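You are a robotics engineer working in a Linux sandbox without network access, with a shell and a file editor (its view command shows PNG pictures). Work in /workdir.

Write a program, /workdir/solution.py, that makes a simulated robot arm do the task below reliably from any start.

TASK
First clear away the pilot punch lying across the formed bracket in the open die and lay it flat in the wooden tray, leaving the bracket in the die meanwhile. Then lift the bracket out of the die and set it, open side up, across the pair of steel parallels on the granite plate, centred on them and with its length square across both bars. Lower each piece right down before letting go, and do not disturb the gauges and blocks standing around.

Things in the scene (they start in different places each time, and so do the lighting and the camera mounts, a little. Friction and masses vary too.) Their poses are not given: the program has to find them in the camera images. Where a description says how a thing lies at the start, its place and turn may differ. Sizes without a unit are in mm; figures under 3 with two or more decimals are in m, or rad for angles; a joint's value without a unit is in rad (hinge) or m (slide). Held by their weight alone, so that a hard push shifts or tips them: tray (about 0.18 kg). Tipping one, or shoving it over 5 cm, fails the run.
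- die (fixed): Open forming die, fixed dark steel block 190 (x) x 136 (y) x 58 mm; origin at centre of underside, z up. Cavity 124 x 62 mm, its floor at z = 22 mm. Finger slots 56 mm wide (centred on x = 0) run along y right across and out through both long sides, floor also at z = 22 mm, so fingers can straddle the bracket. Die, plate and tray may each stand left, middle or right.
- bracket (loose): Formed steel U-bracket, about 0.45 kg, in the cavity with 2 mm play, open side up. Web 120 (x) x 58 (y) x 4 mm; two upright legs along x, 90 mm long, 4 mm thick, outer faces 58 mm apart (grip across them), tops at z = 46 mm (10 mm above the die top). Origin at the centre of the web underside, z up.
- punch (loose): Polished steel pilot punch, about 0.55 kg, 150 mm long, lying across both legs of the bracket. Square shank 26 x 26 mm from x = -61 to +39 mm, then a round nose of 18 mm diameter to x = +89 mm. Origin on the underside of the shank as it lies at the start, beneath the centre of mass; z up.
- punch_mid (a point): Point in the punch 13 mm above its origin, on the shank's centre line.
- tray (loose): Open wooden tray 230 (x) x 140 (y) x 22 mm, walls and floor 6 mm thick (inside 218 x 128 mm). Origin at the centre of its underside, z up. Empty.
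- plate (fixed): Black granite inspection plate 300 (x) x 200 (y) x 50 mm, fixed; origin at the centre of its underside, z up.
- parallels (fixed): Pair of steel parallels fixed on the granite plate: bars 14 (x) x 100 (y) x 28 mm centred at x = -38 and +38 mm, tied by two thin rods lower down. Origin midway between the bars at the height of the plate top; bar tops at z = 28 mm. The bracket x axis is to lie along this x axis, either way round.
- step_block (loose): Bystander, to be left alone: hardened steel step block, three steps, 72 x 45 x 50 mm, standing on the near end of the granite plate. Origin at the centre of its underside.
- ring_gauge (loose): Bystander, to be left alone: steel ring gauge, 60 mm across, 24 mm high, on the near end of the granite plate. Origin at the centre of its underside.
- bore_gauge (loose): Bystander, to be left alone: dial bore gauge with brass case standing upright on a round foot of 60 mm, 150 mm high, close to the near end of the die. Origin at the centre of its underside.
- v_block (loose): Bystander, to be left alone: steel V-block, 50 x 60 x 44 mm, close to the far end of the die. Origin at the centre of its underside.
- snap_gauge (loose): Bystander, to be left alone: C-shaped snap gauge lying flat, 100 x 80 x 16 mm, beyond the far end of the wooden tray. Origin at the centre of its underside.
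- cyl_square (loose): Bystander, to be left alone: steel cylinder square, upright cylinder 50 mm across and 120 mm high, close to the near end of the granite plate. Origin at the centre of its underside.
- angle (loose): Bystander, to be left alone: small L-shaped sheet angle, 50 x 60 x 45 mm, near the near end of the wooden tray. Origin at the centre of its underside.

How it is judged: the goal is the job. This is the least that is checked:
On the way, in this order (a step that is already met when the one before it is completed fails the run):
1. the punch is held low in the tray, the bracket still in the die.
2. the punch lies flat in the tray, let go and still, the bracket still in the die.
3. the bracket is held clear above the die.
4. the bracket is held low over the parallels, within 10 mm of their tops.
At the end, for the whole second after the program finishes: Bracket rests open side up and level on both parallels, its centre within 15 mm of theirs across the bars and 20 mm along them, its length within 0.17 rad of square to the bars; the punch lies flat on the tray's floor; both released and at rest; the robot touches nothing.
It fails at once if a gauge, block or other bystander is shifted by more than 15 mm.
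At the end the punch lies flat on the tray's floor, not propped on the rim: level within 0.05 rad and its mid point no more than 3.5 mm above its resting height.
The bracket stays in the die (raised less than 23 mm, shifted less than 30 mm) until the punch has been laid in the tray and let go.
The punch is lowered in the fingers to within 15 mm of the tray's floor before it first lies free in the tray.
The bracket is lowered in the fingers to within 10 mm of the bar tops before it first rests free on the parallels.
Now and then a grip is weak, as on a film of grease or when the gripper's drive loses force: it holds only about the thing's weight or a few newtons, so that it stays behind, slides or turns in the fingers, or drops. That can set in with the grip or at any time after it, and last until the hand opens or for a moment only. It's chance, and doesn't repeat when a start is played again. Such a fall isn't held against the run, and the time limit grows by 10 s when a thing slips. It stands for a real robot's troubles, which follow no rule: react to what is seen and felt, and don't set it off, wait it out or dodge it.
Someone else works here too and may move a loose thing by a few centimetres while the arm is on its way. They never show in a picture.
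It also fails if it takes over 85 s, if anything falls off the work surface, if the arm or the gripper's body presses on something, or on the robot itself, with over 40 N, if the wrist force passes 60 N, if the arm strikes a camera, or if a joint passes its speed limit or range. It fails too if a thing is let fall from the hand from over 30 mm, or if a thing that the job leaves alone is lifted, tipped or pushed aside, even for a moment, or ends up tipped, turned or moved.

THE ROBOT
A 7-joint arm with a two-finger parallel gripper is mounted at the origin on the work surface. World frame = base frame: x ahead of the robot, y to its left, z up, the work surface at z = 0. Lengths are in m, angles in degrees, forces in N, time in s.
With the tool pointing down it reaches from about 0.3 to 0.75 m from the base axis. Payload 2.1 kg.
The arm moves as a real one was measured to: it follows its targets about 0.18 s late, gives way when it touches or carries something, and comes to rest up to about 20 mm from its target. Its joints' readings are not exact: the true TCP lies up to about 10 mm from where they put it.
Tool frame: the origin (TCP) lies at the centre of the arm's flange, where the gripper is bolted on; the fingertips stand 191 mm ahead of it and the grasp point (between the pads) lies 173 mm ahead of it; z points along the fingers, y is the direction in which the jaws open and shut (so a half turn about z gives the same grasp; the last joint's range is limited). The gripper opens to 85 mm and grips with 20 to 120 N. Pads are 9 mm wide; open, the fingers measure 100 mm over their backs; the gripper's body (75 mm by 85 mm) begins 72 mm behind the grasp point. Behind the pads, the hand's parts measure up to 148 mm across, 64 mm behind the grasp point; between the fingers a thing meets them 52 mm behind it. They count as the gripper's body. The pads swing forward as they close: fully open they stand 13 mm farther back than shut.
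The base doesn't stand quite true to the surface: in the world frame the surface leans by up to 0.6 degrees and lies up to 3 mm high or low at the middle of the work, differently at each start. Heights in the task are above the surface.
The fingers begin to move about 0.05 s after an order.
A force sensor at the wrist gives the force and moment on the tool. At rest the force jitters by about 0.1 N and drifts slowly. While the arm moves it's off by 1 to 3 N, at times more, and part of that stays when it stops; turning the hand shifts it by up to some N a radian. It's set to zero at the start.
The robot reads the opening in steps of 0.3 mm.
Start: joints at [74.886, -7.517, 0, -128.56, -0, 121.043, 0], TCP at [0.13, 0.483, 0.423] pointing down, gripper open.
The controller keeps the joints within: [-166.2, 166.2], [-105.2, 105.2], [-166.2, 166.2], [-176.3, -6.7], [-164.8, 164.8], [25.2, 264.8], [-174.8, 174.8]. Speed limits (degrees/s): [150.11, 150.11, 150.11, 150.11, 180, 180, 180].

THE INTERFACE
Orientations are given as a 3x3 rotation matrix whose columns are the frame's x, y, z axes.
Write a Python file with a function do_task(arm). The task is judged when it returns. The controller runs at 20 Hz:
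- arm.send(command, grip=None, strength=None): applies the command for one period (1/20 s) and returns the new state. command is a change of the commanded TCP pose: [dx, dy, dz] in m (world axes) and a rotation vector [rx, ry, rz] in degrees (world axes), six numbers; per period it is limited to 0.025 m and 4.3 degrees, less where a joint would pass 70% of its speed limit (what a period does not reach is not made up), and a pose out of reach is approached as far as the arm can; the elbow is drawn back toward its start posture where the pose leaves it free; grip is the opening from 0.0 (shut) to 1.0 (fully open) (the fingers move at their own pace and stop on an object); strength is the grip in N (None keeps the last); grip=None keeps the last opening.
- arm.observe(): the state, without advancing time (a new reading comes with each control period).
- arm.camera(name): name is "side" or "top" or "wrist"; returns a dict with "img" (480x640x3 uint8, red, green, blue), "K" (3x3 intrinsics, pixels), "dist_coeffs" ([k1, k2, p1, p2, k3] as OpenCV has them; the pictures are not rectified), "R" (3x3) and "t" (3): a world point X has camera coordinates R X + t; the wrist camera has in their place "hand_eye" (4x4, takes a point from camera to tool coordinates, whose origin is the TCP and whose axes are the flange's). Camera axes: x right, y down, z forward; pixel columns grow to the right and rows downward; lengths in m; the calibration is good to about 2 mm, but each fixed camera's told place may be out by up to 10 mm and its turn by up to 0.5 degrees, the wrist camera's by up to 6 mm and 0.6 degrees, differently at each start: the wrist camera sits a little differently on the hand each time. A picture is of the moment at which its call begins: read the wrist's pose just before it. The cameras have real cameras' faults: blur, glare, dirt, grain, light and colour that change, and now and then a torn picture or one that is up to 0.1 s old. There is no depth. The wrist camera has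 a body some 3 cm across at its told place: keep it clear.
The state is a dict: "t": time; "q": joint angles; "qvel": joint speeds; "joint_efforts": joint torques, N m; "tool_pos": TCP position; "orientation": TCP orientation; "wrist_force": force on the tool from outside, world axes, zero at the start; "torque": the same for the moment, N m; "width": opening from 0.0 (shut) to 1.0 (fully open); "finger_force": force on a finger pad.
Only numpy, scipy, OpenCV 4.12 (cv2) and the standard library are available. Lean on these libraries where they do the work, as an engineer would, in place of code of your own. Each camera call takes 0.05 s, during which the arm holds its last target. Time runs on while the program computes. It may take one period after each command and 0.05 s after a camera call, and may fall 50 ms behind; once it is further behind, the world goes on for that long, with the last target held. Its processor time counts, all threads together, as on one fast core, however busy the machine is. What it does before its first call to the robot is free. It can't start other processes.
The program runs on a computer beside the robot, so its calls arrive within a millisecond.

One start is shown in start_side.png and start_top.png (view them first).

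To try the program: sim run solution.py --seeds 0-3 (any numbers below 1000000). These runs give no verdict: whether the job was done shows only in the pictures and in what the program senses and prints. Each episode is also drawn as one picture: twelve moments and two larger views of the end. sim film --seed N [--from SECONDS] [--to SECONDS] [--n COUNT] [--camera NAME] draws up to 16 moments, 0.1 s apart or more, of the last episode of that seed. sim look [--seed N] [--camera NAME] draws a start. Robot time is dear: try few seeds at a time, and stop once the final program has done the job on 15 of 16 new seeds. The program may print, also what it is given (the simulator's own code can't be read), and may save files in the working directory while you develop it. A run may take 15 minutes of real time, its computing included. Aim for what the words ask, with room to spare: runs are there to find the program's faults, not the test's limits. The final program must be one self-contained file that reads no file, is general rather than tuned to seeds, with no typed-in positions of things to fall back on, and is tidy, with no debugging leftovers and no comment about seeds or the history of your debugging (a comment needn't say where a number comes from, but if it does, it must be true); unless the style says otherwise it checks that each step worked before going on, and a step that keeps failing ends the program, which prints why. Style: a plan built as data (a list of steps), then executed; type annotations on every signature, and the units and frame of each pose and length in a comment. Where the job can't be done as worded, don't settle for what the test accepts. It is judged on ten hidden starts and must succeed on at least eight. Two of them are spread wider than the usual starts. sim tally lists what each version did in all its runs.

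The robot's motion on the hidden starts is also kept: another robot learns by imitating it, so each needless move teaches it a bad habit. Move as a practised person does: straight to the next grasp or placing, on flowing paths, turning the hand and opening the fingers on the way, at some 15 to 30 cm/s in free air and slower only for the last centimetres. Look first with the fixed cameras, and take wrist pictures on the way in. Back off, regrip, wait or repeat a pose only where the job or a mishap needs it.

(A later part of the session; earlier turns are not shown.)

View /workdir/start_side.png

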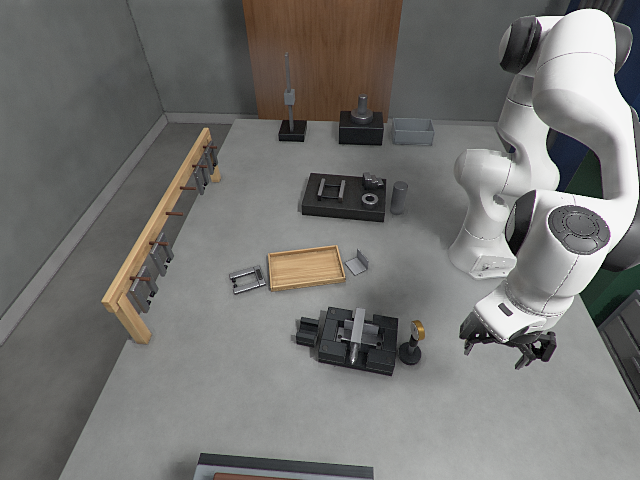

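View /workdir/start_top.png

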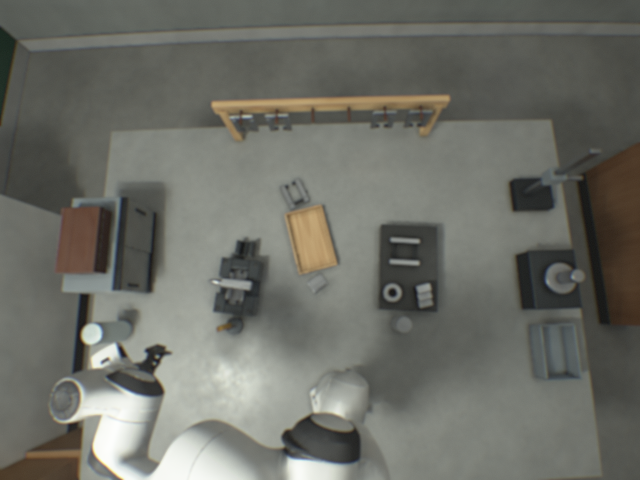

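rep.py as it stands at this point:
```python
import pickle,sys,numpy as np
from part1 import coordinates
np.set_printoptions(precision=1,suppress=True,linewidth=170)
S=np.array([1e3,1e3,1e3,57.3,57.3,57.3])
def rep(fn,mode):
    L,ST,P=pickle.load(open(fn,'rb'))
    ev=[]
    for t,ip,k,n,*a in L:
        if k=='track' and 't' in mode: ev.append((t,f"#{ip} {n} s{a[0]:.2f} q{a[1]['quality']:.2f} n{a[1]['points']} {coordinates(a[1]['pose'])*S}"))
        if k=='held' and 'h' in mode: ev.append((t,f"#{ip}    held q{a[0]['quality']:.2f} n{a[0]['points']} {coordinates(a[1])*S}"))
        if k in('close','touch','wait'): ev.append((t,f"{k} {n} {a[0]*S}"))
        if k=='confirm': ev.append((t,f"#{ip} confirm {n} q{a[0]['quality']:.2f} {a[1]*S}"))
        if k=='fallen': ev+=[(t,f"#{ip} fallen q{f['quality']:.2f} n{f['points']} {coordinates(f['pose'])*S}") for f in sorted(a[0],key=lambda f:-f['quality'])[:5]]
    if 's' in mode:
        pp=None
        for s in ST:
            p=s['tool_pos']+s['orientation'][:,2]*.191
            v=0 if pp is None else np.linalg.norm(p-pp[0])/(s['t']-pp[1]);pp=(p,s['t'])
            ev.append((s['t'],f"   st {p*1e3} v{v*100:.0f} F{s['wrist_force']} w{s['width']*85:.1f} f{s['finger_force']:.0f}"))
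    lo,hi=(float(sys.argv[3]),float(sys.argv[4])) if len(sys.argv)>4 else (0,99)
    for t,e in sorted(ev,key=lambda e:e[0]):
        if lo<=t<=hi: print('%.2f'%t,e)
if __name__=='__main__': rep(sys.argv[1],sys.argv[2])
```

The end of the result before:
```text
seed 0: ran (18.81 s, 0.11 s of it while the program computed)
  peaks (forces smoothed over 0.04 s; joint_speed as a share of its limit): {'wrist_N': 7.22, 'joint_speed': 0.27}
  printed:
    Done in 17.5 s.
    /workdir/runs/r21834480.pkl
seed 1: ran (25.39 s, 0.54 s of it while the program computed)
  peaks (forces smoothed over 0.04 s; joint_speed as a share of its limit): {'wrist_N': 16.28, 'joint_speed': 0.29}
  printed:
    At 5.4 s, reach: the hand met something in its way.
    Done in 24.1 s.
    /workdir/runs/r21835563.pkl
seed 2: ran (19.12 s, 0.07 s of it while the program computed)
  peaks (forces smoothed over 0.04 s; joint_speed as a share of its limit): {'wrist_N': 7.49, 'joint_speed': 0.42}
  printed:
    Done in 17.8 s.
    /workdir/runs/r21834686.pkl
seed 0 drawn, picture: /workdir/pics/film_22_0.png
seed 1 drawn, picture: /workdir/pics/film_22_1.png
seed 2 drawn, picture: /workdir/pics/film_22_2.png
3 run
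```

```bash
cd /workdir; python3 rep.py runs/r21835563.pkl t 0 12; python3 rep.py runs/r21835563.pkl s 4.6 5.8; for r in r21834480 r21834686; do echo $r; python3 rep.py runs/$r.pkl t; done
```

View /workdir/pics/film_22_1.png

```text
3.62 #5 die s0.39 q0.50 n82 [ 542.3 -274.2   -0.7   27.     0.2   -0.2]
3.62 #5 punch s0.51 q0.38 n22 [ 481.3 -274.7   59.9  -52.5   -3.6   -0. ]
3.82 #6 die s0.49 q0.41 n97 [ 541.1 -270.4    1.6   26.7    0.2   -0.1]
3.82 #6 punch s0.41 q0.49 n46 [ 458.5 -289.    59.6  -67.5   -0.     0. ]
4.02 #7 die s0.47 q0.52 n115 [ 540.6 -274.7    1.6   26.9    0.2   -0.5]
4.02 #7 punch s0.37 q0.31 n76 [ 427.4 -323.6    1.7  -76.1    0.    -0. ]
4.22 #8 die s0.48 q0.53 n131 [ 538.7 -274.1    2.5   26.9   -0.    -0.1]
4.22 #8 punch s0.37 q0.30 n53 [ 454.3 -353.8   40.1  101.3  -31.1   -0.4]
4.42 #9 die s0.50 q0.54 n157 [ 536.7 -273.3    2.5   26.5    0.1   -0.2]
4.42 #9 punch s0.33 q0.35 n122 [ 448.4 -267.8   60.5  119.1   -0.     0. ]
4.62 #10 die s0.50 q0.64 n167 [ 536.2 -273.9    2.    26.3    0.2   -0.3]
4.62 #10 punch s0.40 q0.36 n132 [ 436.7 -330.8    2.   -63.3   -0.    -0.1]
4.82 #11 die s0.52 q0.78 n202 [ 536.3 -273.2    3.2   26.2    0.3   -0.4]
4.82 #11 punch s0.29 q0.40 n97 [ 445.7 -348.5    3.2  -63.5    0.     0. ]
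5.02 #12 die s0.52 q0.59 n193 [ 536.4 -272.9    1.9   26.1    0.2   -0.5]
5.02 #12 punch s0.30 q0.37 n31 [ 456.1 -289.3   59.9  -69.2   -0.     0. ]
5.22 #13 die s0.52 q0.68 n139 [ 536.  -271.9    2.3   26.2    0.1   -0.2]
5.22 #13 punch s0.38 q0.35 n106 [ 449.4 -347.9    2.3  114.     0.     0. ]
6.42 #14 fallen q0.55 n91 [ 547.1 -290.8   69.6  -50.3    0.2   -1.5]
6.42 #14 fallen q0.50 n125 [ 456.4 -366.2    2.3  -63.8    0.1   -4.1]
6.42 #14 fallen q0.47 n135 [ 449.1 -351.4    2.3  116.2   -0.1    4.1]
6.42 #14 fallen q0.46 n135 [ 441.8 -336.8    2.3  116.3    0.     4.1]
6.42 #14 fallen q0.19 n120 [ 532.8 -268.2   70.3  135.7   -0.1   -0.3]
8.77 #15 fallen q0.72 n120 [ 531.5 -279.8   69.3  130.6   -0.5    0.7]
8.77 #15 fallen q0.72 n120 [ 531.5 -279.8   69.3  130.6   -0.5    0.7]
8.77 #15 fallen q0.65 n123 [ 545.8 -296.7   69.2  -49.6    0.    -0.8]
8.77 #15 fallen q0.65 n123 [ 545.8 -296.7   69.2  -49.6    0.    -0.8]
8.77 #15 fallen q0.55 n111 [ 517.8 -263.9   69.8  130.5   -0.1    0.6]
9.09 #16 die s0.59 q0.80 n172 [ 533.1 -276.5    1.5   26.1    0.3   -0.3]
9.09 #16 punch s0.53 q0.73 n121 [ 531.6 -279.8   68.6  130.6   -0.3    0.7]
9.29 #17 die s0.59 q0.82 n183 [ 533.1 -276.4    1.8   25.9    0.3   -0.2]
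9.29 #17 punch s0.50 q0.73 n120 [ 531.6 -279.7   69.1  130.5   -0.3    0.7]
9.49 #18 die s0.59 q0.80 n182 [ 533.4 -276.4    2.4   25.8    0.3   -0.1]
9.49 #18 punch s0.51 q0.71 n124 [ 531.6 -279.8   69.8  130.2   -0.2    1. ]
9.69 #19 die s0.55 q0.76 n205 [ 533.7 -276.4    3.4   25.7    0.3   -0.1]
9.69 #19 punch s0.57 q0.66 n133 [ 531.7 -279.5   71.5  130.6   -0.5    0.7]
9.89 #20 die s0.49 q0.58 n194 [ 534.  -276.8    4.8   25.2    0.2   -0.3]
9.89 #20 punch s0.61 q0.60 n131 [ 532.9 -279.2   73.3  129.     0.5    0.2]
10.09 #21 die s0.45 q0.51 n225 [ 534.5 -276.4    6.1   25.3   -0.     0. ]
10.09 #21 punch s0.57 q0.53 n124 [ 534.7 -277.7   74.1  129.7    0.1   -0.1]
10.29 #22 die s0.47 q0.62 n207 [ 536.8 -275.3    3.6   25.9   -0.3   -0.6]
10.29 #22 punch s0.49 q0.60 n125 [ 536.6 -281.2   71.1  130.3    0.5    0.1]
10.74 close punch [ 0.9 -1.8  0.2 -1.  -0.3  0.2]
4.62    st [ 454.2 -287.6  152.4] v20 F[-0.1 -1.7  0.6] w56.0 f0
4.72    st [ 453.7 -289.9  135.9] v17 F[-0.6 -0.4 -0.9] w56.0 f0
4.77    st [ 454.4 -288.7  129.8] v13 F[-0.   1.2 -0.4] w56.0 f0
4.82    st [ 455.3 -288.3  124.5] v11 F[ 0.3  2.  -0.1] w56.0 f0
4.92    st [ 454.1 -293.3  113.8] v12 F[-0.2  1.4 -0.6] w56.0 f0
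4.97    st [ 451.8 -297.9  108.8] v14 F[-0.7  0.5  0.1] w56.0 f0
5.02    st [ 449.7 -303.3  103.8] v15 F[-0.5  0.7  0.9] w56.0 f0
5.12    st [ 446.  -314.1   93.7] v15 F[ 0.6  4.7 17.6] w56.0 f9
5.17    st [ 446.6 -318.9   93. ] v10 F[0.9 2.2 8.4] w56.0 f4
5.22    st [ 446.3 -322.    91.9] v6 F[-0.3  1.8  3.9] w56.0 f1
5.32    st [ 445.8 -327.6   90. ] v6 F[-0.1  3.4 15.9] w56.0 f12
5.37    st [ 445.9 -329.1   90.2] v3 F[-0.6  4.2 15.3] w56.0 f12
5.42    st [ 446.4 -330.4   90.4] v3 F[-1.4  5.1 15.6] w56.0 f12
5.47    st [ 447.3 -332.5   90.6] v5 F[-1.2  3.4 12.3] w56.0 f11
5.52    st [ 448.2 -334.    90.5] v3 F[ 0.1 -0.1  1.9] w62.0 f4
5.57    st [ 448.5 -333.9   89.3] v3 F[0.6 0.5 1. ] w69.5 f0
5.62    st [ 448.8 -332.7   87.8] v4 F[-0.3  0.8  0.3] w76.9 f0
5.67    st [ 449.1 -331.2   86.5] v4 F[0.  0.6 0.4] w83.8 f0
5.72    st [ 449.6 -329.9   85.5] v3 F[-0.5  0.8  0.2] w84.9 f0
5.77    st [ 449.9 -329.1   85. ] v2 F[-0.7  0.8  0.2] w84.9 f0
r21834480
1.56 #4 die s0.38 q0.45 n96 [549.2 308.    1.  -26.5  -0.    0.4]
1.76 #5 die s0.39 q0.48 n82 [571.2 293.4  -0.3 -26.8  -0.   -0.1]
1.76 #5 punch s0.30 q0.20 n27 [521.2 374.3  57.7  19.9   0.   -0. ]
1.96 #6 die s0.37 q0.62 n158 [550.5 304.2   6.1 -27.3   0.6   0.2]
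1.96 #6 punch s0.45 q0.55 n84 [548.8 299.3  74.2  34.7  -0.   -0. ]
2.16 #7 die s0.45 q0.58 n199 [547.2 303.9   7.  -27.6  -0.1   0.7]
2.16 #7 punch s0.43 q0.41 n88 [546.3 299.4  75.   35.1   0.    0. ]
2.36 #8 die s0.47 q0.62 n172 [549.4 299.3   4.9 -27.2   0.1   0.4]
2.36 #8 punch s0.49 q0.43 n124 [544.5 299.4  74.2  36.7  -0.    0. ]
2.56 #9 die s0.45 q0.58 n172 [543.9 300.9   3.2 -27.3  -0.2   0.4]
2.56 #9 punch s0.52 q0.43 n133 [542.3 300.1  72.9  37.8  -0.    0. ]
2.76 #10 die s0.43 q0.58 n168 [543.7 301.8   3.5 -27.4  -0.    0.6]
2.76 #10 punch s0.46 q0.64 n121 [541.  300.6  71.6  35.1  -0.    0. ]
3.61 close punch [-7.5 -2.6  3.7  0.2 -0.  -0.4]
5.26 #12 tray s0.45 q0.39 n70 [608.  -67.3  -0.1 -28.7  -0.   -0. ]
5.46 #13 tray s0.46 q0.33 n104 [611.7 -70.3   1.  -25.9   0.    0.1]
5.66 #14 tray s0.53 q0.36 n115 [612.1 -71.6   0.4 -26.1  -0.3   0.1]
5.86 #15 tray s0.59 q0.46 n92 [609.3 -71.3   1.4 -28.2  -0.1  -0. ]
6.06 #16 tray s0.59 q0.61 n107 [601.3 -70.5  -5.4 -27.7  -0.1   0.1]
6.26 #17 tray s0.72 q0.73 n132 [599.  -72.7   5.1 -28.2   0.2   0.1]
6.46 #18 tray s0.79 q0.70 n138 [594.9 -77.1   2.8 -28.1   0.1   0. ]
6.66 #19 tray s0.78 q0.59 n134 [594.8 -76.    3.7 -28.4  -0.2   0.1]
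7.81 touch punch [-1.9 -2.4 -0.3  1.1 -0.  -0.9]
8.01 #20 tray s0.72 q0.47 n94 [607.4 -71.8   4.2 -28.   -0.1   0. ]
8.01 #20 confirm punch q0.66 [ 1.7  3.   5.8 -1.6 -2.2  0.8]
9.86 #23 die s0.40 q0.35 n146 [537.4 298.4   4.3 -27.6  -0.2   0.1]
10.06 #24 die s0.40 q0.35 n192 [540.2 302.5   3.4 -27.5  -0.2   0.1]
10.26 #25 die s0.40 q0.48 n196 [539.8 298.6   5.  -28.   -0.1   0.3]
10.46 #26 die s0.45 q0.52 n182 [541.2 298.5   8.1 -27.6  -0.3   0.1]
10.66 #27 die s0.55 q0.60 n174 [541.3 301.6   8.3 -27.2  -0.3   0.2]
10.86 #28 die s0.52 q0.68 n138 [541.3 303.3   6.7 -26.9  -0.3   0.1]
11.46 close bracket [ 2.7  0.2 -1.4  0.6 -0.   0.1]
14.66 #31 plate s0.63 q0.46 n66 [ 459.7 -419.6    4.     5.9   -0.2    0. ]
14.66 #31 parallels s0.00 q0.55 n83 [ 516.  -402.9   51.1   -7.    -0.2    0.1]
14.86 #32 plate s0.70 q0.75 n100 [ 456.1 -418.8    8.5    5.    -0.4   -0. ]
14.86 #32 parallels s0.00 q0.69 n146 [ 512.7 -400.7   55.9   -8.1   -0.4    0. ]
15.06 #33 plate s0.63 q0.64 n76 [ 455.  -414.8    7.9    5.1   -0.3   -0.1]
15.06 #33 parallels s0.00 q0.69 n89 [ 511.4 -398.1   55.5   -8.    -0.3   -0. ]
16.26 touch bracket [-7.6  4.6  1.7 -0.4  0.2 -0.3]
16.46 #35 confirm bracket q0.60 [ 7.7 -3.8 27.1  1.   0.1  0.1]
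r21834686
2.57 #4 die s0.35 q0.52 n107 [623.3 -41.5  -0.2 -23.3  -0.   -0.1]
2.77 #5 die s0.39 q0.54 n128 [620.  -42.2   3.9 -23.4   0.2   0.1]
2.77 #5 punch s0.42 q0.53 n83 [624.1 -44.2  71.9  58.5  -0.   -0. ]
2.97 #6 die s0.44 q0.54 n168 [616.3 -41.9   4.6 -23.7   0.   -0. ]
2.97 #6 punch s0.45 q0.37 n124 [625.3 -46.7  71.9  59.1   0.   -0. ]
3.17 #7 die s0.45 q0.48 n187 [616.4 -42.5   3.8 -24.   -0.1   0.1]
3.17 #7 punch s0.45 q0.35 n115 [623.6 -46.9  71.8  56.2   0.    0. ]
3.37 #8 die s0.39 q0.49 n177 [614.2 -42.5   3.6 -23.7   0.2  -0.1]
3.37 #8 punch s0.58 q0.52 n133 [621.8 -47.   71.7  58.7  -0.    0. ]
3.57 #9 die s0.43 q0.69 n199 [616.1 -41.7   3.1 -23.2   0.3   0.7]
3.57 #9 punch s0.60 q0.81 n126 [621.2 -45.8  71.   57.7   0.   -0. ]
4.52 close punch [-9.4 -0.7  3.  -0.5  0.7 -0.3]
6.17 #10 tray s0.61 q0.51 n98 [357.8 230.8   0.1 -20.   -0.2   0. ]
6.37 #11 tray s0.63 q0.40 n121 [361.  230.8   0.  -19.6   0.1   0. ]
6.57 #12 tray s0.56 q0.48 n141 [365.  237.9   1.  -20.4  -0.1   0.1]
6.77 #13 tray s0.58 q0.57 n148 [361.2 240.1   1.9 -20.5   0.1   0.1]
6.97 #14 tray s0.65 q0.69 n143 [361.4 240.3   2.8 -20.3   0.1   0. ]
7.17 #15 tray s0.70 q0.66 n118 [361.7 241.1   3.8 -20.4   0.   -0. ]
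7.37 #16 tray s0.70 q0.65 n127 [362.  241.7   4.8 -20.3   0.    0.1]
7.57 #17 tray s0.73 q0.65 n124 [361.4 242.9   2.6 -19.9  -0.2  -0.1]
7.77 #18 tray s0.70 q0.63 n122 [360.9 244.    1.8 -19.8  -0.2  -0. ]
8.77 touch punch [ 2.8 -1.3 -1.3 -0.   0.3 -0.2]
8.97 #19 tray s0.66 q0.63 n75 [359.1 245.7   2.7 -19.7  -0.3  -0. ]
8.97 #19 confirm punch q0.63 [ 2.2  0.2  5.8 -0.4 -2.3 -0.3]
10.82 #22 die s0.46 q0.52 n93 [622.  -41.7   0.  -24.1  -0.1  -0.2]
11.02 #23 die s0.44 q0.55 n157 [619.5 -42.1   0.8 -23.4  -0.1  -0. ]
11.22 #24 die s0.51 q0.61 n173 [617.6 -42.6   2.7 -23.9   0.    0.1]
11.42 #25 die s0.58 q0.70 n216 [617.9 -43.9   1.5 -23.7  -0.1   0.1]
11.62 #26 die s0.54 q0.70 n182 [616.9 -42.5   3.2 -23.4  -0.3   0.1]
11.82 #27 die s0.47 q0.58 n160 [618.1 -42.2   3.5 -21.7  -0.3  -0. ]
12.77 close bracket [-4.5 -0.4  3.5  0.2 -0.1 -0.4]
15.02 #30 plate s0.55 q0.63 n61 [ 386.7 -425.5    3.5  -15.2   -0.1    0. ]
15.02 #30 parallels s0.00 q0.47 n66 [ 424.2 -460.4   52.    -6.3   -0.1    0. ]
15.22 #31 plate s0.68 q0.81 n106 [ 386.6 -419.3    4.7  -16.1   -0.3   -0.1]
15.22 #31 parallels s0.00 q0.67 n138 [ 423.7 -452.3   53.3   -7.    -0.3   -0.2]
15.42 #32 plate s0.65 q0.66 n98 [ 384.4 -425.1    4.   -15.8   -0.2   -0.1]
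15.42 #32 parallels s0.00 q0.77 n113 [ 422.  -457.6   52.5   -6.8   -0.1   -0.2]
16.57 touch bracket [ 0.4  0.3 -4.7 -0.8  0.2 -0.2]
16.77 #35 confirm bracket q0.53 [-0.9 -0.5 32.1  0.4 -0.4  0.1]
```

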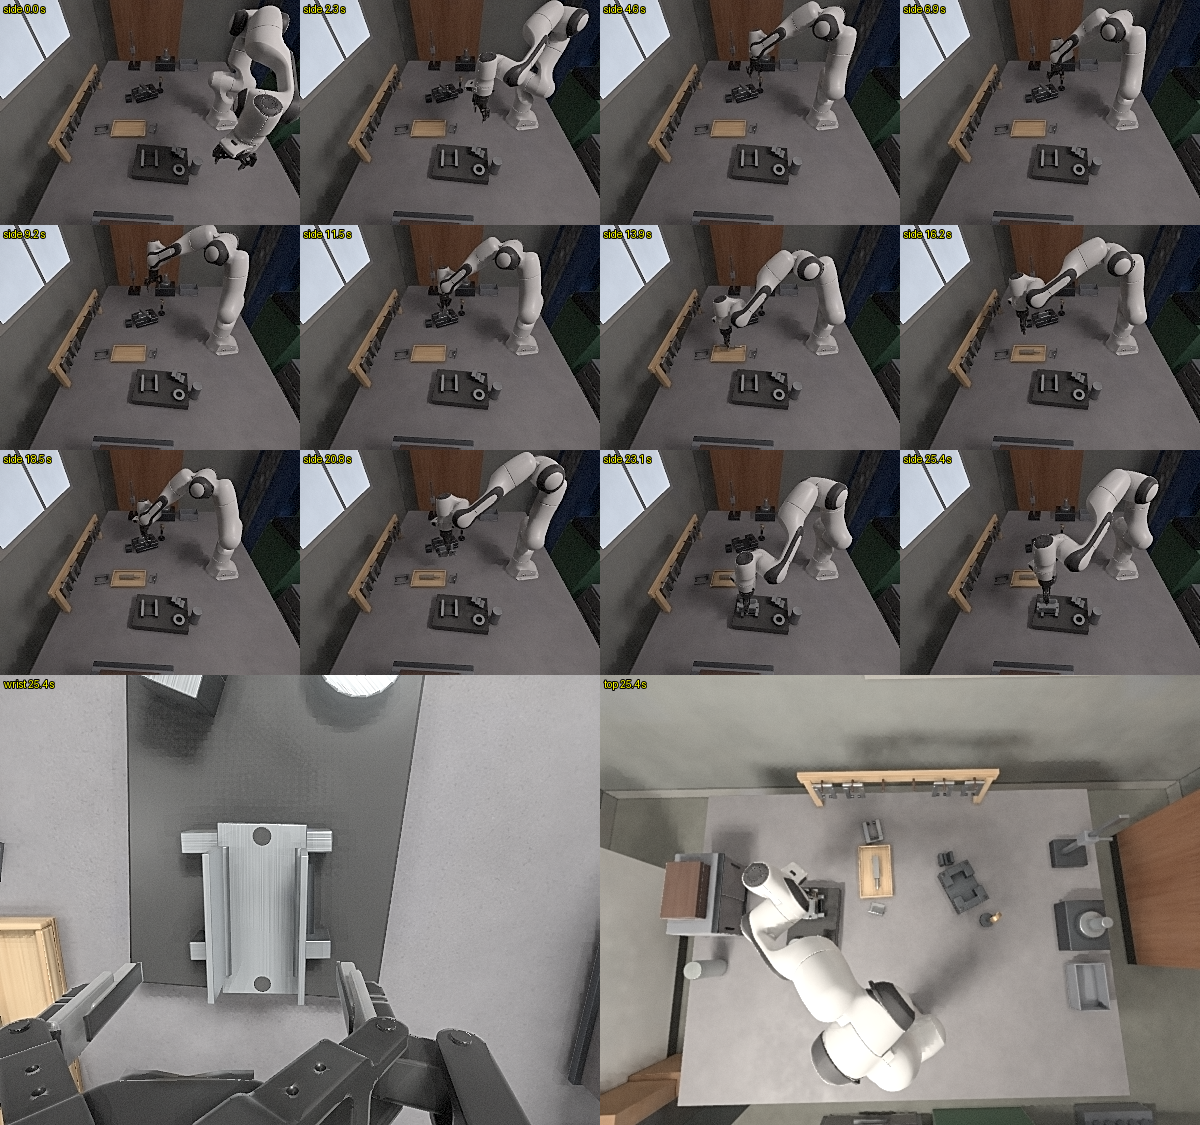

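```bash
cd /workdir; cat > servo.py <<'E'
import pickle,sys,numpy as np
from scipy.spatial.transform import Rotation as Rot
np.set_printoptions(precision=1,suppress=True,linewidth=190)
L,ST,P=pickle.load(open(sys.argv[1],'rb'))
s0=P[0][1];p=s0['tool_pos'].copy();R=s0['orientation'].copy()
for s in ST:
    p=p+s['cmd'][:3];R=Rot.from_rotvec(s['cmd'][3:],degrees=True).as_matrix()@R
    if float(sys.argv[2])<s['t']<float(sys.argv[3]):
        print('%.2f'%s['t'],'cmd',(p+R[:,2]*.191)*1e3,'tip',(s['tool_pos']+s['orientation'][:,2]*.191)*1e3,'flange e',(s['tool_pos']-p)*1e3,'rot e',Rot.from_matrix(s['orientation']@R.T).as_rotvec(degrees=True),'tilt',s['orientation'][:2,2]*57.3,'qv',s['qvel'].round())
E
python3 servo.py runs/r21834686.pkl 3.2 4.8;echo; python3 servo.py runs/r21834480.pkl 15.1 16.4
```

```text
3.27 cmd [631.  -43.  158.6] tip [591.9 -10.1 183.6] flange e [-43.7  31.4  25. ] rot e [ 0.4 -1.4 -0.5] tilt [ 0.9 -0.1] qv [-29.  40.  -0.  40.  22.  -7. -34.]
3.32 cmd [637.3 -50.  142.2] tip [600.5 -22.  180.3] flange e [-41.7  26.9  38.1] rot e [ 0.3 -1.4 -0.7] tilt [ 0.8 -0.2] qv [-26.  38.   1.  36.  18.  -4. -27.]
3.37 cmd [638.2 -50.6 130.5] tip [608.4 -32.1 175.4] flange e [-34.9  17.8  44.9] rot e [ 0.2 -1.5 -0.9] tilt [ 0.8 -0.3] qv [-28.  39.   7.  32.  20.  -0. -25.]
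3.47 cmd [637.  -51.  110.4] tip [619.4 -46.8 158. ] flange e [-20.6   3.6  47.6] rot e [ 0.2 -0.9 -0.9] tilt [ 0.1 -0.3] qv [-23.  38.  11.  22.  13.   2. -16.]
3.52 cmd [637.1 -50.7 103. ] tip [622.2 -51.4 146.8] flange e [-16.   -0.8  43.9] rot e [-0.  -0.3 -1. ] tilt [-0.5 -0.4] qv [-17.  34.  10.  14.  10.   8. -10.]
3.57 cmd [637.1 -50.2  96.6] tip [624.4 -53.8 134.7] flange e [-12.4  -3.   38.2] rot e [-0.2  0.1 -1. ] tilt [-0.9 -0.5] qv [-14.  30.  13.   6.   9.  17.  -6.]
3.67 cmd [636.4 -49.1  85.8] tip [626.4 -53.9 109.8] flange e [-7.7 -3.  24. ] rot e [-0.6  0.7 -0.5] tilt [-1.4 -0.9] qv [-9. 23. 13. -0.  3. 18. -0.]
3.72 cmd [635.8 -48.3  82.2] tip [626.6 -52.8  99.5] flange e [-5.6 -1.8 17.2] rot e [-0.8  1.1 -0.3] tilt [-1.6 -1. ] qv [-6. 18. 10. -0.  3. 15.  0.]
3.77 cmd [635.2 -47.6  79.7] tip [627.2 -51.3  91.1] flange e [-3.6 -0.5 11.3] rot e [-0.9  1.3 -0.1] tilt [-1.7 -1.1] qv [-6. 15. 11.  0.  3. 15.  0.]
3.82 cmd [634.5 -47.   77.8] tip [628.1 -49.7  84.4] flange e [-1.5  0.7  6.5] rot e [-1.   1.5  0.1] tilt [-1.7 -1.1] qv [-7. 11. 11. -0.  2. 13.  0.]
3.87 cmd [633.8 -46.5  76.2] tip [629.  -48.4  79.4] flange e [0.4 1.7 3.1] rot e [-1.1  1.6  0.3] tilt [-1.6 -1.1] qv [-7.  8. 10.  0.  0. 11.  0.]
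3.92 cmd [633.1 -46.2  75. ] tip [629.9 -47.5  75.9] flange e [2.1 2.5 0.8] rot e [-1.1  1.6  0.6] tilt [-1.5 -1.1] qv [-8.  4. 10. -1.  0.  9.  0.]
3.97 cmd [632.4 -46.   74.1] tip [630.6 -46.7  73.8] flange e [ 3.5  2.9 -0.4] rot e [-1.1  1.6  0.8] tilt [-1.3 -1. ] qv [-8.  1.  9. -2. -0.  8. -0.]
4.02 cmd [631.8 -45.9  74.4] tip [631.1 -46.3  72.4] flange e [ 4.5  3.1 -2. ] rot e [-1.   1.6  0.9] tilt [-1.1 -0.8] qv [-8.  0.  8. -2. -0.  8.  0.]
4.07 cmd [631.1 -45.9  75. ] tip [631.7 -46.3  71.4] flange e [ 5.6  2.9 -3.6] rot e [-1.   1.5  1. ] tilt [-0.9 -0.7] qv [-8.  0.  8. -2. -0.  7.  0.]
4.12 cmd [630.5 -45.8  75.6] tip [632.2 -46.6  70.4] flange e [ 6.5  2.5 -5.2] rot e [-1.   1.4  1.1] tilt [-0.7 -0.6] qv [-8. -0.  7. -2. -0.  6.  0.]
4.17 cmd [629.9 -45.8  76.2] tip [632.5 -46.9  69.6] flange e [ 7.2  1.9 -6.7] rot e [-0.9  1.4  1.2] tilt [-0.6 -0.5] qv [-8. -1.  7. -2.  0.  6. -0.]
4.22 cmd [629.3 -45.6  76.9] tip [632.7 -47.2  68.9] flange e [ 7.8  1.3 -7.9] rot e [-0.8  1.3  1.2] tilt [-0.5 -0.3] qv [-8. -2.  7. -3. -0.  5. -0.]
4.27 cmd [628.6 -45.5  77.5] tip [632.6 -47.3  68.6] flange e [ 8.1  0.6 -8.8] rot e [-0.7  1.3  1.3] tilt [-0.3 -0.2] qv [-7. -3.  7. -4. -0.  4.  0.]
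4.32 cmd [628.  -45.3  78.1] tip [632.3 -47.2  68.7] flange e [ 8.3 -0.  -9.4] rot e [-0.6  1.2  1.3] tilt [-0.2 -0. ] qv [-7. -4.  7. -4. -0.  3.  0.]
4.37 cmd [627.4 -45.1  78.7] tip [632. -47.  69.] flange e [ 8.4 -0.5 -9.7] rot e [-0.4  1.1  1.3] tilt [-0.1  0.2] qv [-7. -4.  7. -4. -0.  3.  1.]
4.42 cmd [626.8 -45.   79.4] tip [631.6 -46.5  69.6] flange e [ 8.3 -0.9 -9.7] rot e [-0.2  1.   1.3] tilt [-0.   0.4] qv [-6. -5.  7. -4.  0.  2.  2.]
4.47 cmd [626.1 -44.9  80. ] tip [631.1 -45.9  70.5] flange e [ 8.2 -1.2 -9.5] rot e [0.1 1.  1.3] tilt [0.  0.6] qv [-6. -5.  6. -4.  0.  1.  3.]
4.52 cmd [625.5 -44.9  80.5] tip [630.6 -45.1  71.4] flange e [ 8.  -1.3 -9.1] rot e [0.3 0.9 1.2] tilt [0.1 0.8] qv [-5. -5.  6. -4. -1.  1.  3.]
4.57 cmd [625.5 -44.9  80.5] tip [630.1 -44.4  72.3] flange e [ 7.3 -1.  -8.1] rot e [0.5 0.8 1. ] tilt [0.2 0.9] qv [-5. -5.  6. -4. -3.  1.  4.]
4.62 cmd [625.5 -44.9  80.5] tip [629.5 -43.9  73.2] flange e [ 6.6 -0.8 -7.2] rot e [0.5 0.8 0.9] tilt [0.2 0.9] qv [-5. -5.  6. -4. -4.  1.  5.]
4.67 cmd [625.5 -44.9  80.5] tip [628.9 -43.5  74. ] flange e [ 6.  -0.4 -6.4] rot e [0.5 0.8 0.9] tilt [0.2 1. ] qv [-5. -4.  6. -3. -4.  0.  4.]
4.72 cmd [625.5 -44.9  80.5] tip [628.5 -43.2  74.6] flange e [ 5.5 -0.1 -5.8] rot e [0.6 0.7 0.8] tilt [0.3 1. ] qv [-5. -4.  7. -2. -2. -5.  4.]
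4.77 cmd [625.5 -44.9  80.5] tip [627.8 -42.4  75.2] flange e [ 4.8  0.4 -5.3] rot e [0.6 0.8 0.8] tilt [0.2 1.1] qv [-5. -4.  7. -3. -4.  0.  3.]

15.16 cmd [ 521.2 -389.1  175.5] tip [ 511.6 -336.   188.6] flange e [-11.8  54.7  13.1] rot e [-0.5 -0.7 -1.9] tilt [0.8 0.1] qv [-28.  33.  -1.  39.  10.  -9. -35.]
15.21 cmd [ 521.1 -399.2  161.8] tip [ 511.  -351.3  186. ] flange e [-12.3  49.7  24.2] rot e [-0.5 -0.7 -1.9] tilt [0.7 0.1] qv [-25.  32.  -0.  34.   9.  -5. -30.]
15.26 cmd [ 521.4 -401.8  151.2] tip [ 510.5 -365.2  181.9] flange e [-13.2  38.5  30.8] rot e [-0.6 -0.7 -1.8] tilt [ 0.6 -0. ] qv [-23.  32.   0.  30.  10.   1. -30.]
15.36 cmd [ 521.7 -402.3  132.8] tip [ 507.6 -387.3  167.1] flange e [-14.6  16.4  34.3] rot e [-0.4 -0.2 -1.4] tilt [0.  0.1] qv [-17.  33.   1.  20.   7.   1. -19.]
15.41 cmd [ 522.2 -402.9  125.9] tip [ 505.7 -394.3  157.3] flange e [-15.4   9.4  31.5] rot e [-0.3  0.3 -1.4] tilt [-0.5  0.3] qv [-12.  29.   3.  14.   5.   6. -12.]
15.46 cmd [ 522.8 -403.2  119.9] tip [ 505.2 -398.8  146.7] flange e [-15.1   4.9  26.8] rot e [-0.1  0.8 -1.3] tilt [-0.9  0.4] qv [-10.  26.   6.   6.   4.  15.  -7.]
15.51 cmd [ 523.4 -403.2  114.8] tip [ 505.7 -400.9  135.5] flange e [-14.    2.5  20.7] rot e [-0.1  1.1 -1.3] tilt [-1.1  0.4] qv [-8. 24.  9.  2.  2. 18. -2.]
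15.56 cmd [ 524.  -402.8  110.5] tip [ 506.8 -401.3  124.6] flange e [-12.3   1.6  14.1] rot e [-0.   1.5 -1.2] tilt [-1.3  0.4] qv [-6. 21. 10. -0.  1. 18.  0.]
15.61 cmd [ 524.6 -402.4  107.2] tip [ 508.5 -400.6  114.7] flange e [-10.2   1.8   7.5] rot e [-0.   1.8 -1. ] tilt [-1.5  0.4] qv [-4. 18. 10.  0.  0. 17. -0.]
15.66 cmd [ 525.  -402.1  104.8] tip [ 510.6 -399.5  106.4] flange e [-7.9  2.7  1.5] rot e [-0.   2.  -0.8] tilt [-1.5  0.3] qv [-4. 14.  9.  0.  0. 15. -0.]
15.71 cmd [ 525.2 -402.   103.1] tip [ 512.7 -398.2   99.9] flange e [-5.5  3.7 -3.3] rot e [ 0.   2.1 -0.5] tilt [-1.5  0.3] qv [-4. 11.  9.  0.  0. 13. -0.]
15.76 cmd [ 525.2 -402.   101.7] tip [ 514.7 -397.1   95.1] flange e [-3.3  4.8 -6.7] rot e [ 0.   2.2 -0.2] tilt [-1.5  0.3] qv [-4.  7.  8.  0.  0. 10. -0.]
15.81 cmd [ 524.9 -402.1  100.6] tip [ 516.4 -396.4   91.9] flange e [-1.2  5.6 -8.7] rot e [0.  2.2 0. ] tilt [-1.3  0.3] qv [-5.  4.  8.  0.  0.  8.  0.]
15.86 cmd [ 524.4 -402.3   99.8] tip [ 517.8 -396.1   90.2] flange e [ 0.6  6.  -9.7] rot e [0.1 2.2 0.2] tilt [-1.2  0.3] qv [-6.  2.  7.  0.  0.  6.  0.]
15.91 cmd [ 523.7 -402.6   99.2] tip [ 518.8 -396.3   89.5] flange e [ 2.   5.9 -9.7] rot e [0.1 2.1 0.3] tilt [-1.   0.3] qv [-6.  0.  6.  0.  0.  4.  0.]
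15.96 cmd [ 523.1 -402.8   98.5] tip [ 519.4 -396.9   89.4] flange e [ 3.   5.4 -9.1] rot e [0.1 2.  0.4] tilt [-0.8  0.3] qv [-6.  0.  6. -0. -0.  5. -0.]
16.01 cmd [ 522.5 -403.    97.9] tip [ 519.9 -398.    89.4] flange e [ 3.7  4.4 -8.5] rot e [0.2 1.9 0.4] tilt [-0.5  0.3] qv [-7. -0.  5. -0.  0.  4.  0.]
16.06 cmd [ 521.8 -403.    97.2] tip [ 520.  -399.2   89.3] flange e [ 4.1  3.2 -7.8] rot e [0.2 1.8 0.4] tilt [-0.4  0.2] qv [-7.  0.  5. -0.  0.  4. -0.]
16.11 cmd [ 521.2 -402.9   96.4] tip [ 520.  -400.4   89.2] flange e [ 4.2  1.8 -7.1] rot e [0.2 1.6 0.4] tilt [-0.2  0.2] qv [-7.  0.  5. -1. -0.  4.  0.]
16.16 cmd [ 520.6 -402.6   95.4] tip [ 519.9 -401.4   88.8] flange e [ 4.3  0.3 -6.5] rot e [0.2 1.5 0.4] tilt [-0.   0.2] qv [-6.  0.  5. -1.  0.  4.  0.]
16.21 cmd [ 520.  -402.2   94.3] tip [ 519.7 -402.2   88.3] flange e [ 4.2 -1.  -5.9] rot e [0.3 1.3 0.3] tilt [0.1 0.2] qv [-6. -0.  5. -1.  0.  4.  0.]
16.26 cmd [ 519.3 -401.7   93.1] tip [ 519.8 -402.8   88.4] flange e [ 4.5 -2.2 -4.6] rot e [0.3 1.2 0.3] tilt [0.3 0.3] qv [-4. -1.  4. -0.  0.  2.  0.]
16.31 cmd [ 526.9 -406.3   98.5] tip [ 520.  -403.    88.6] flange e [-3.4  2.1 -9.9] rot e [0.3 1.1 0.3] tilt [0.4 0.3] qv [-4. -1.  4. -1. -0.  2. -0.]
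16.36 cmd [ 526.9 -406.3   98.5] tip [ 520.2 -403.1   88.6] flange e [-3.6  1.9 -9.8] rot e [0.4 1.  0.2] tilt [0.5 0.3] qv [-4. -1.  4.  0.  0.  0.  0.]
```

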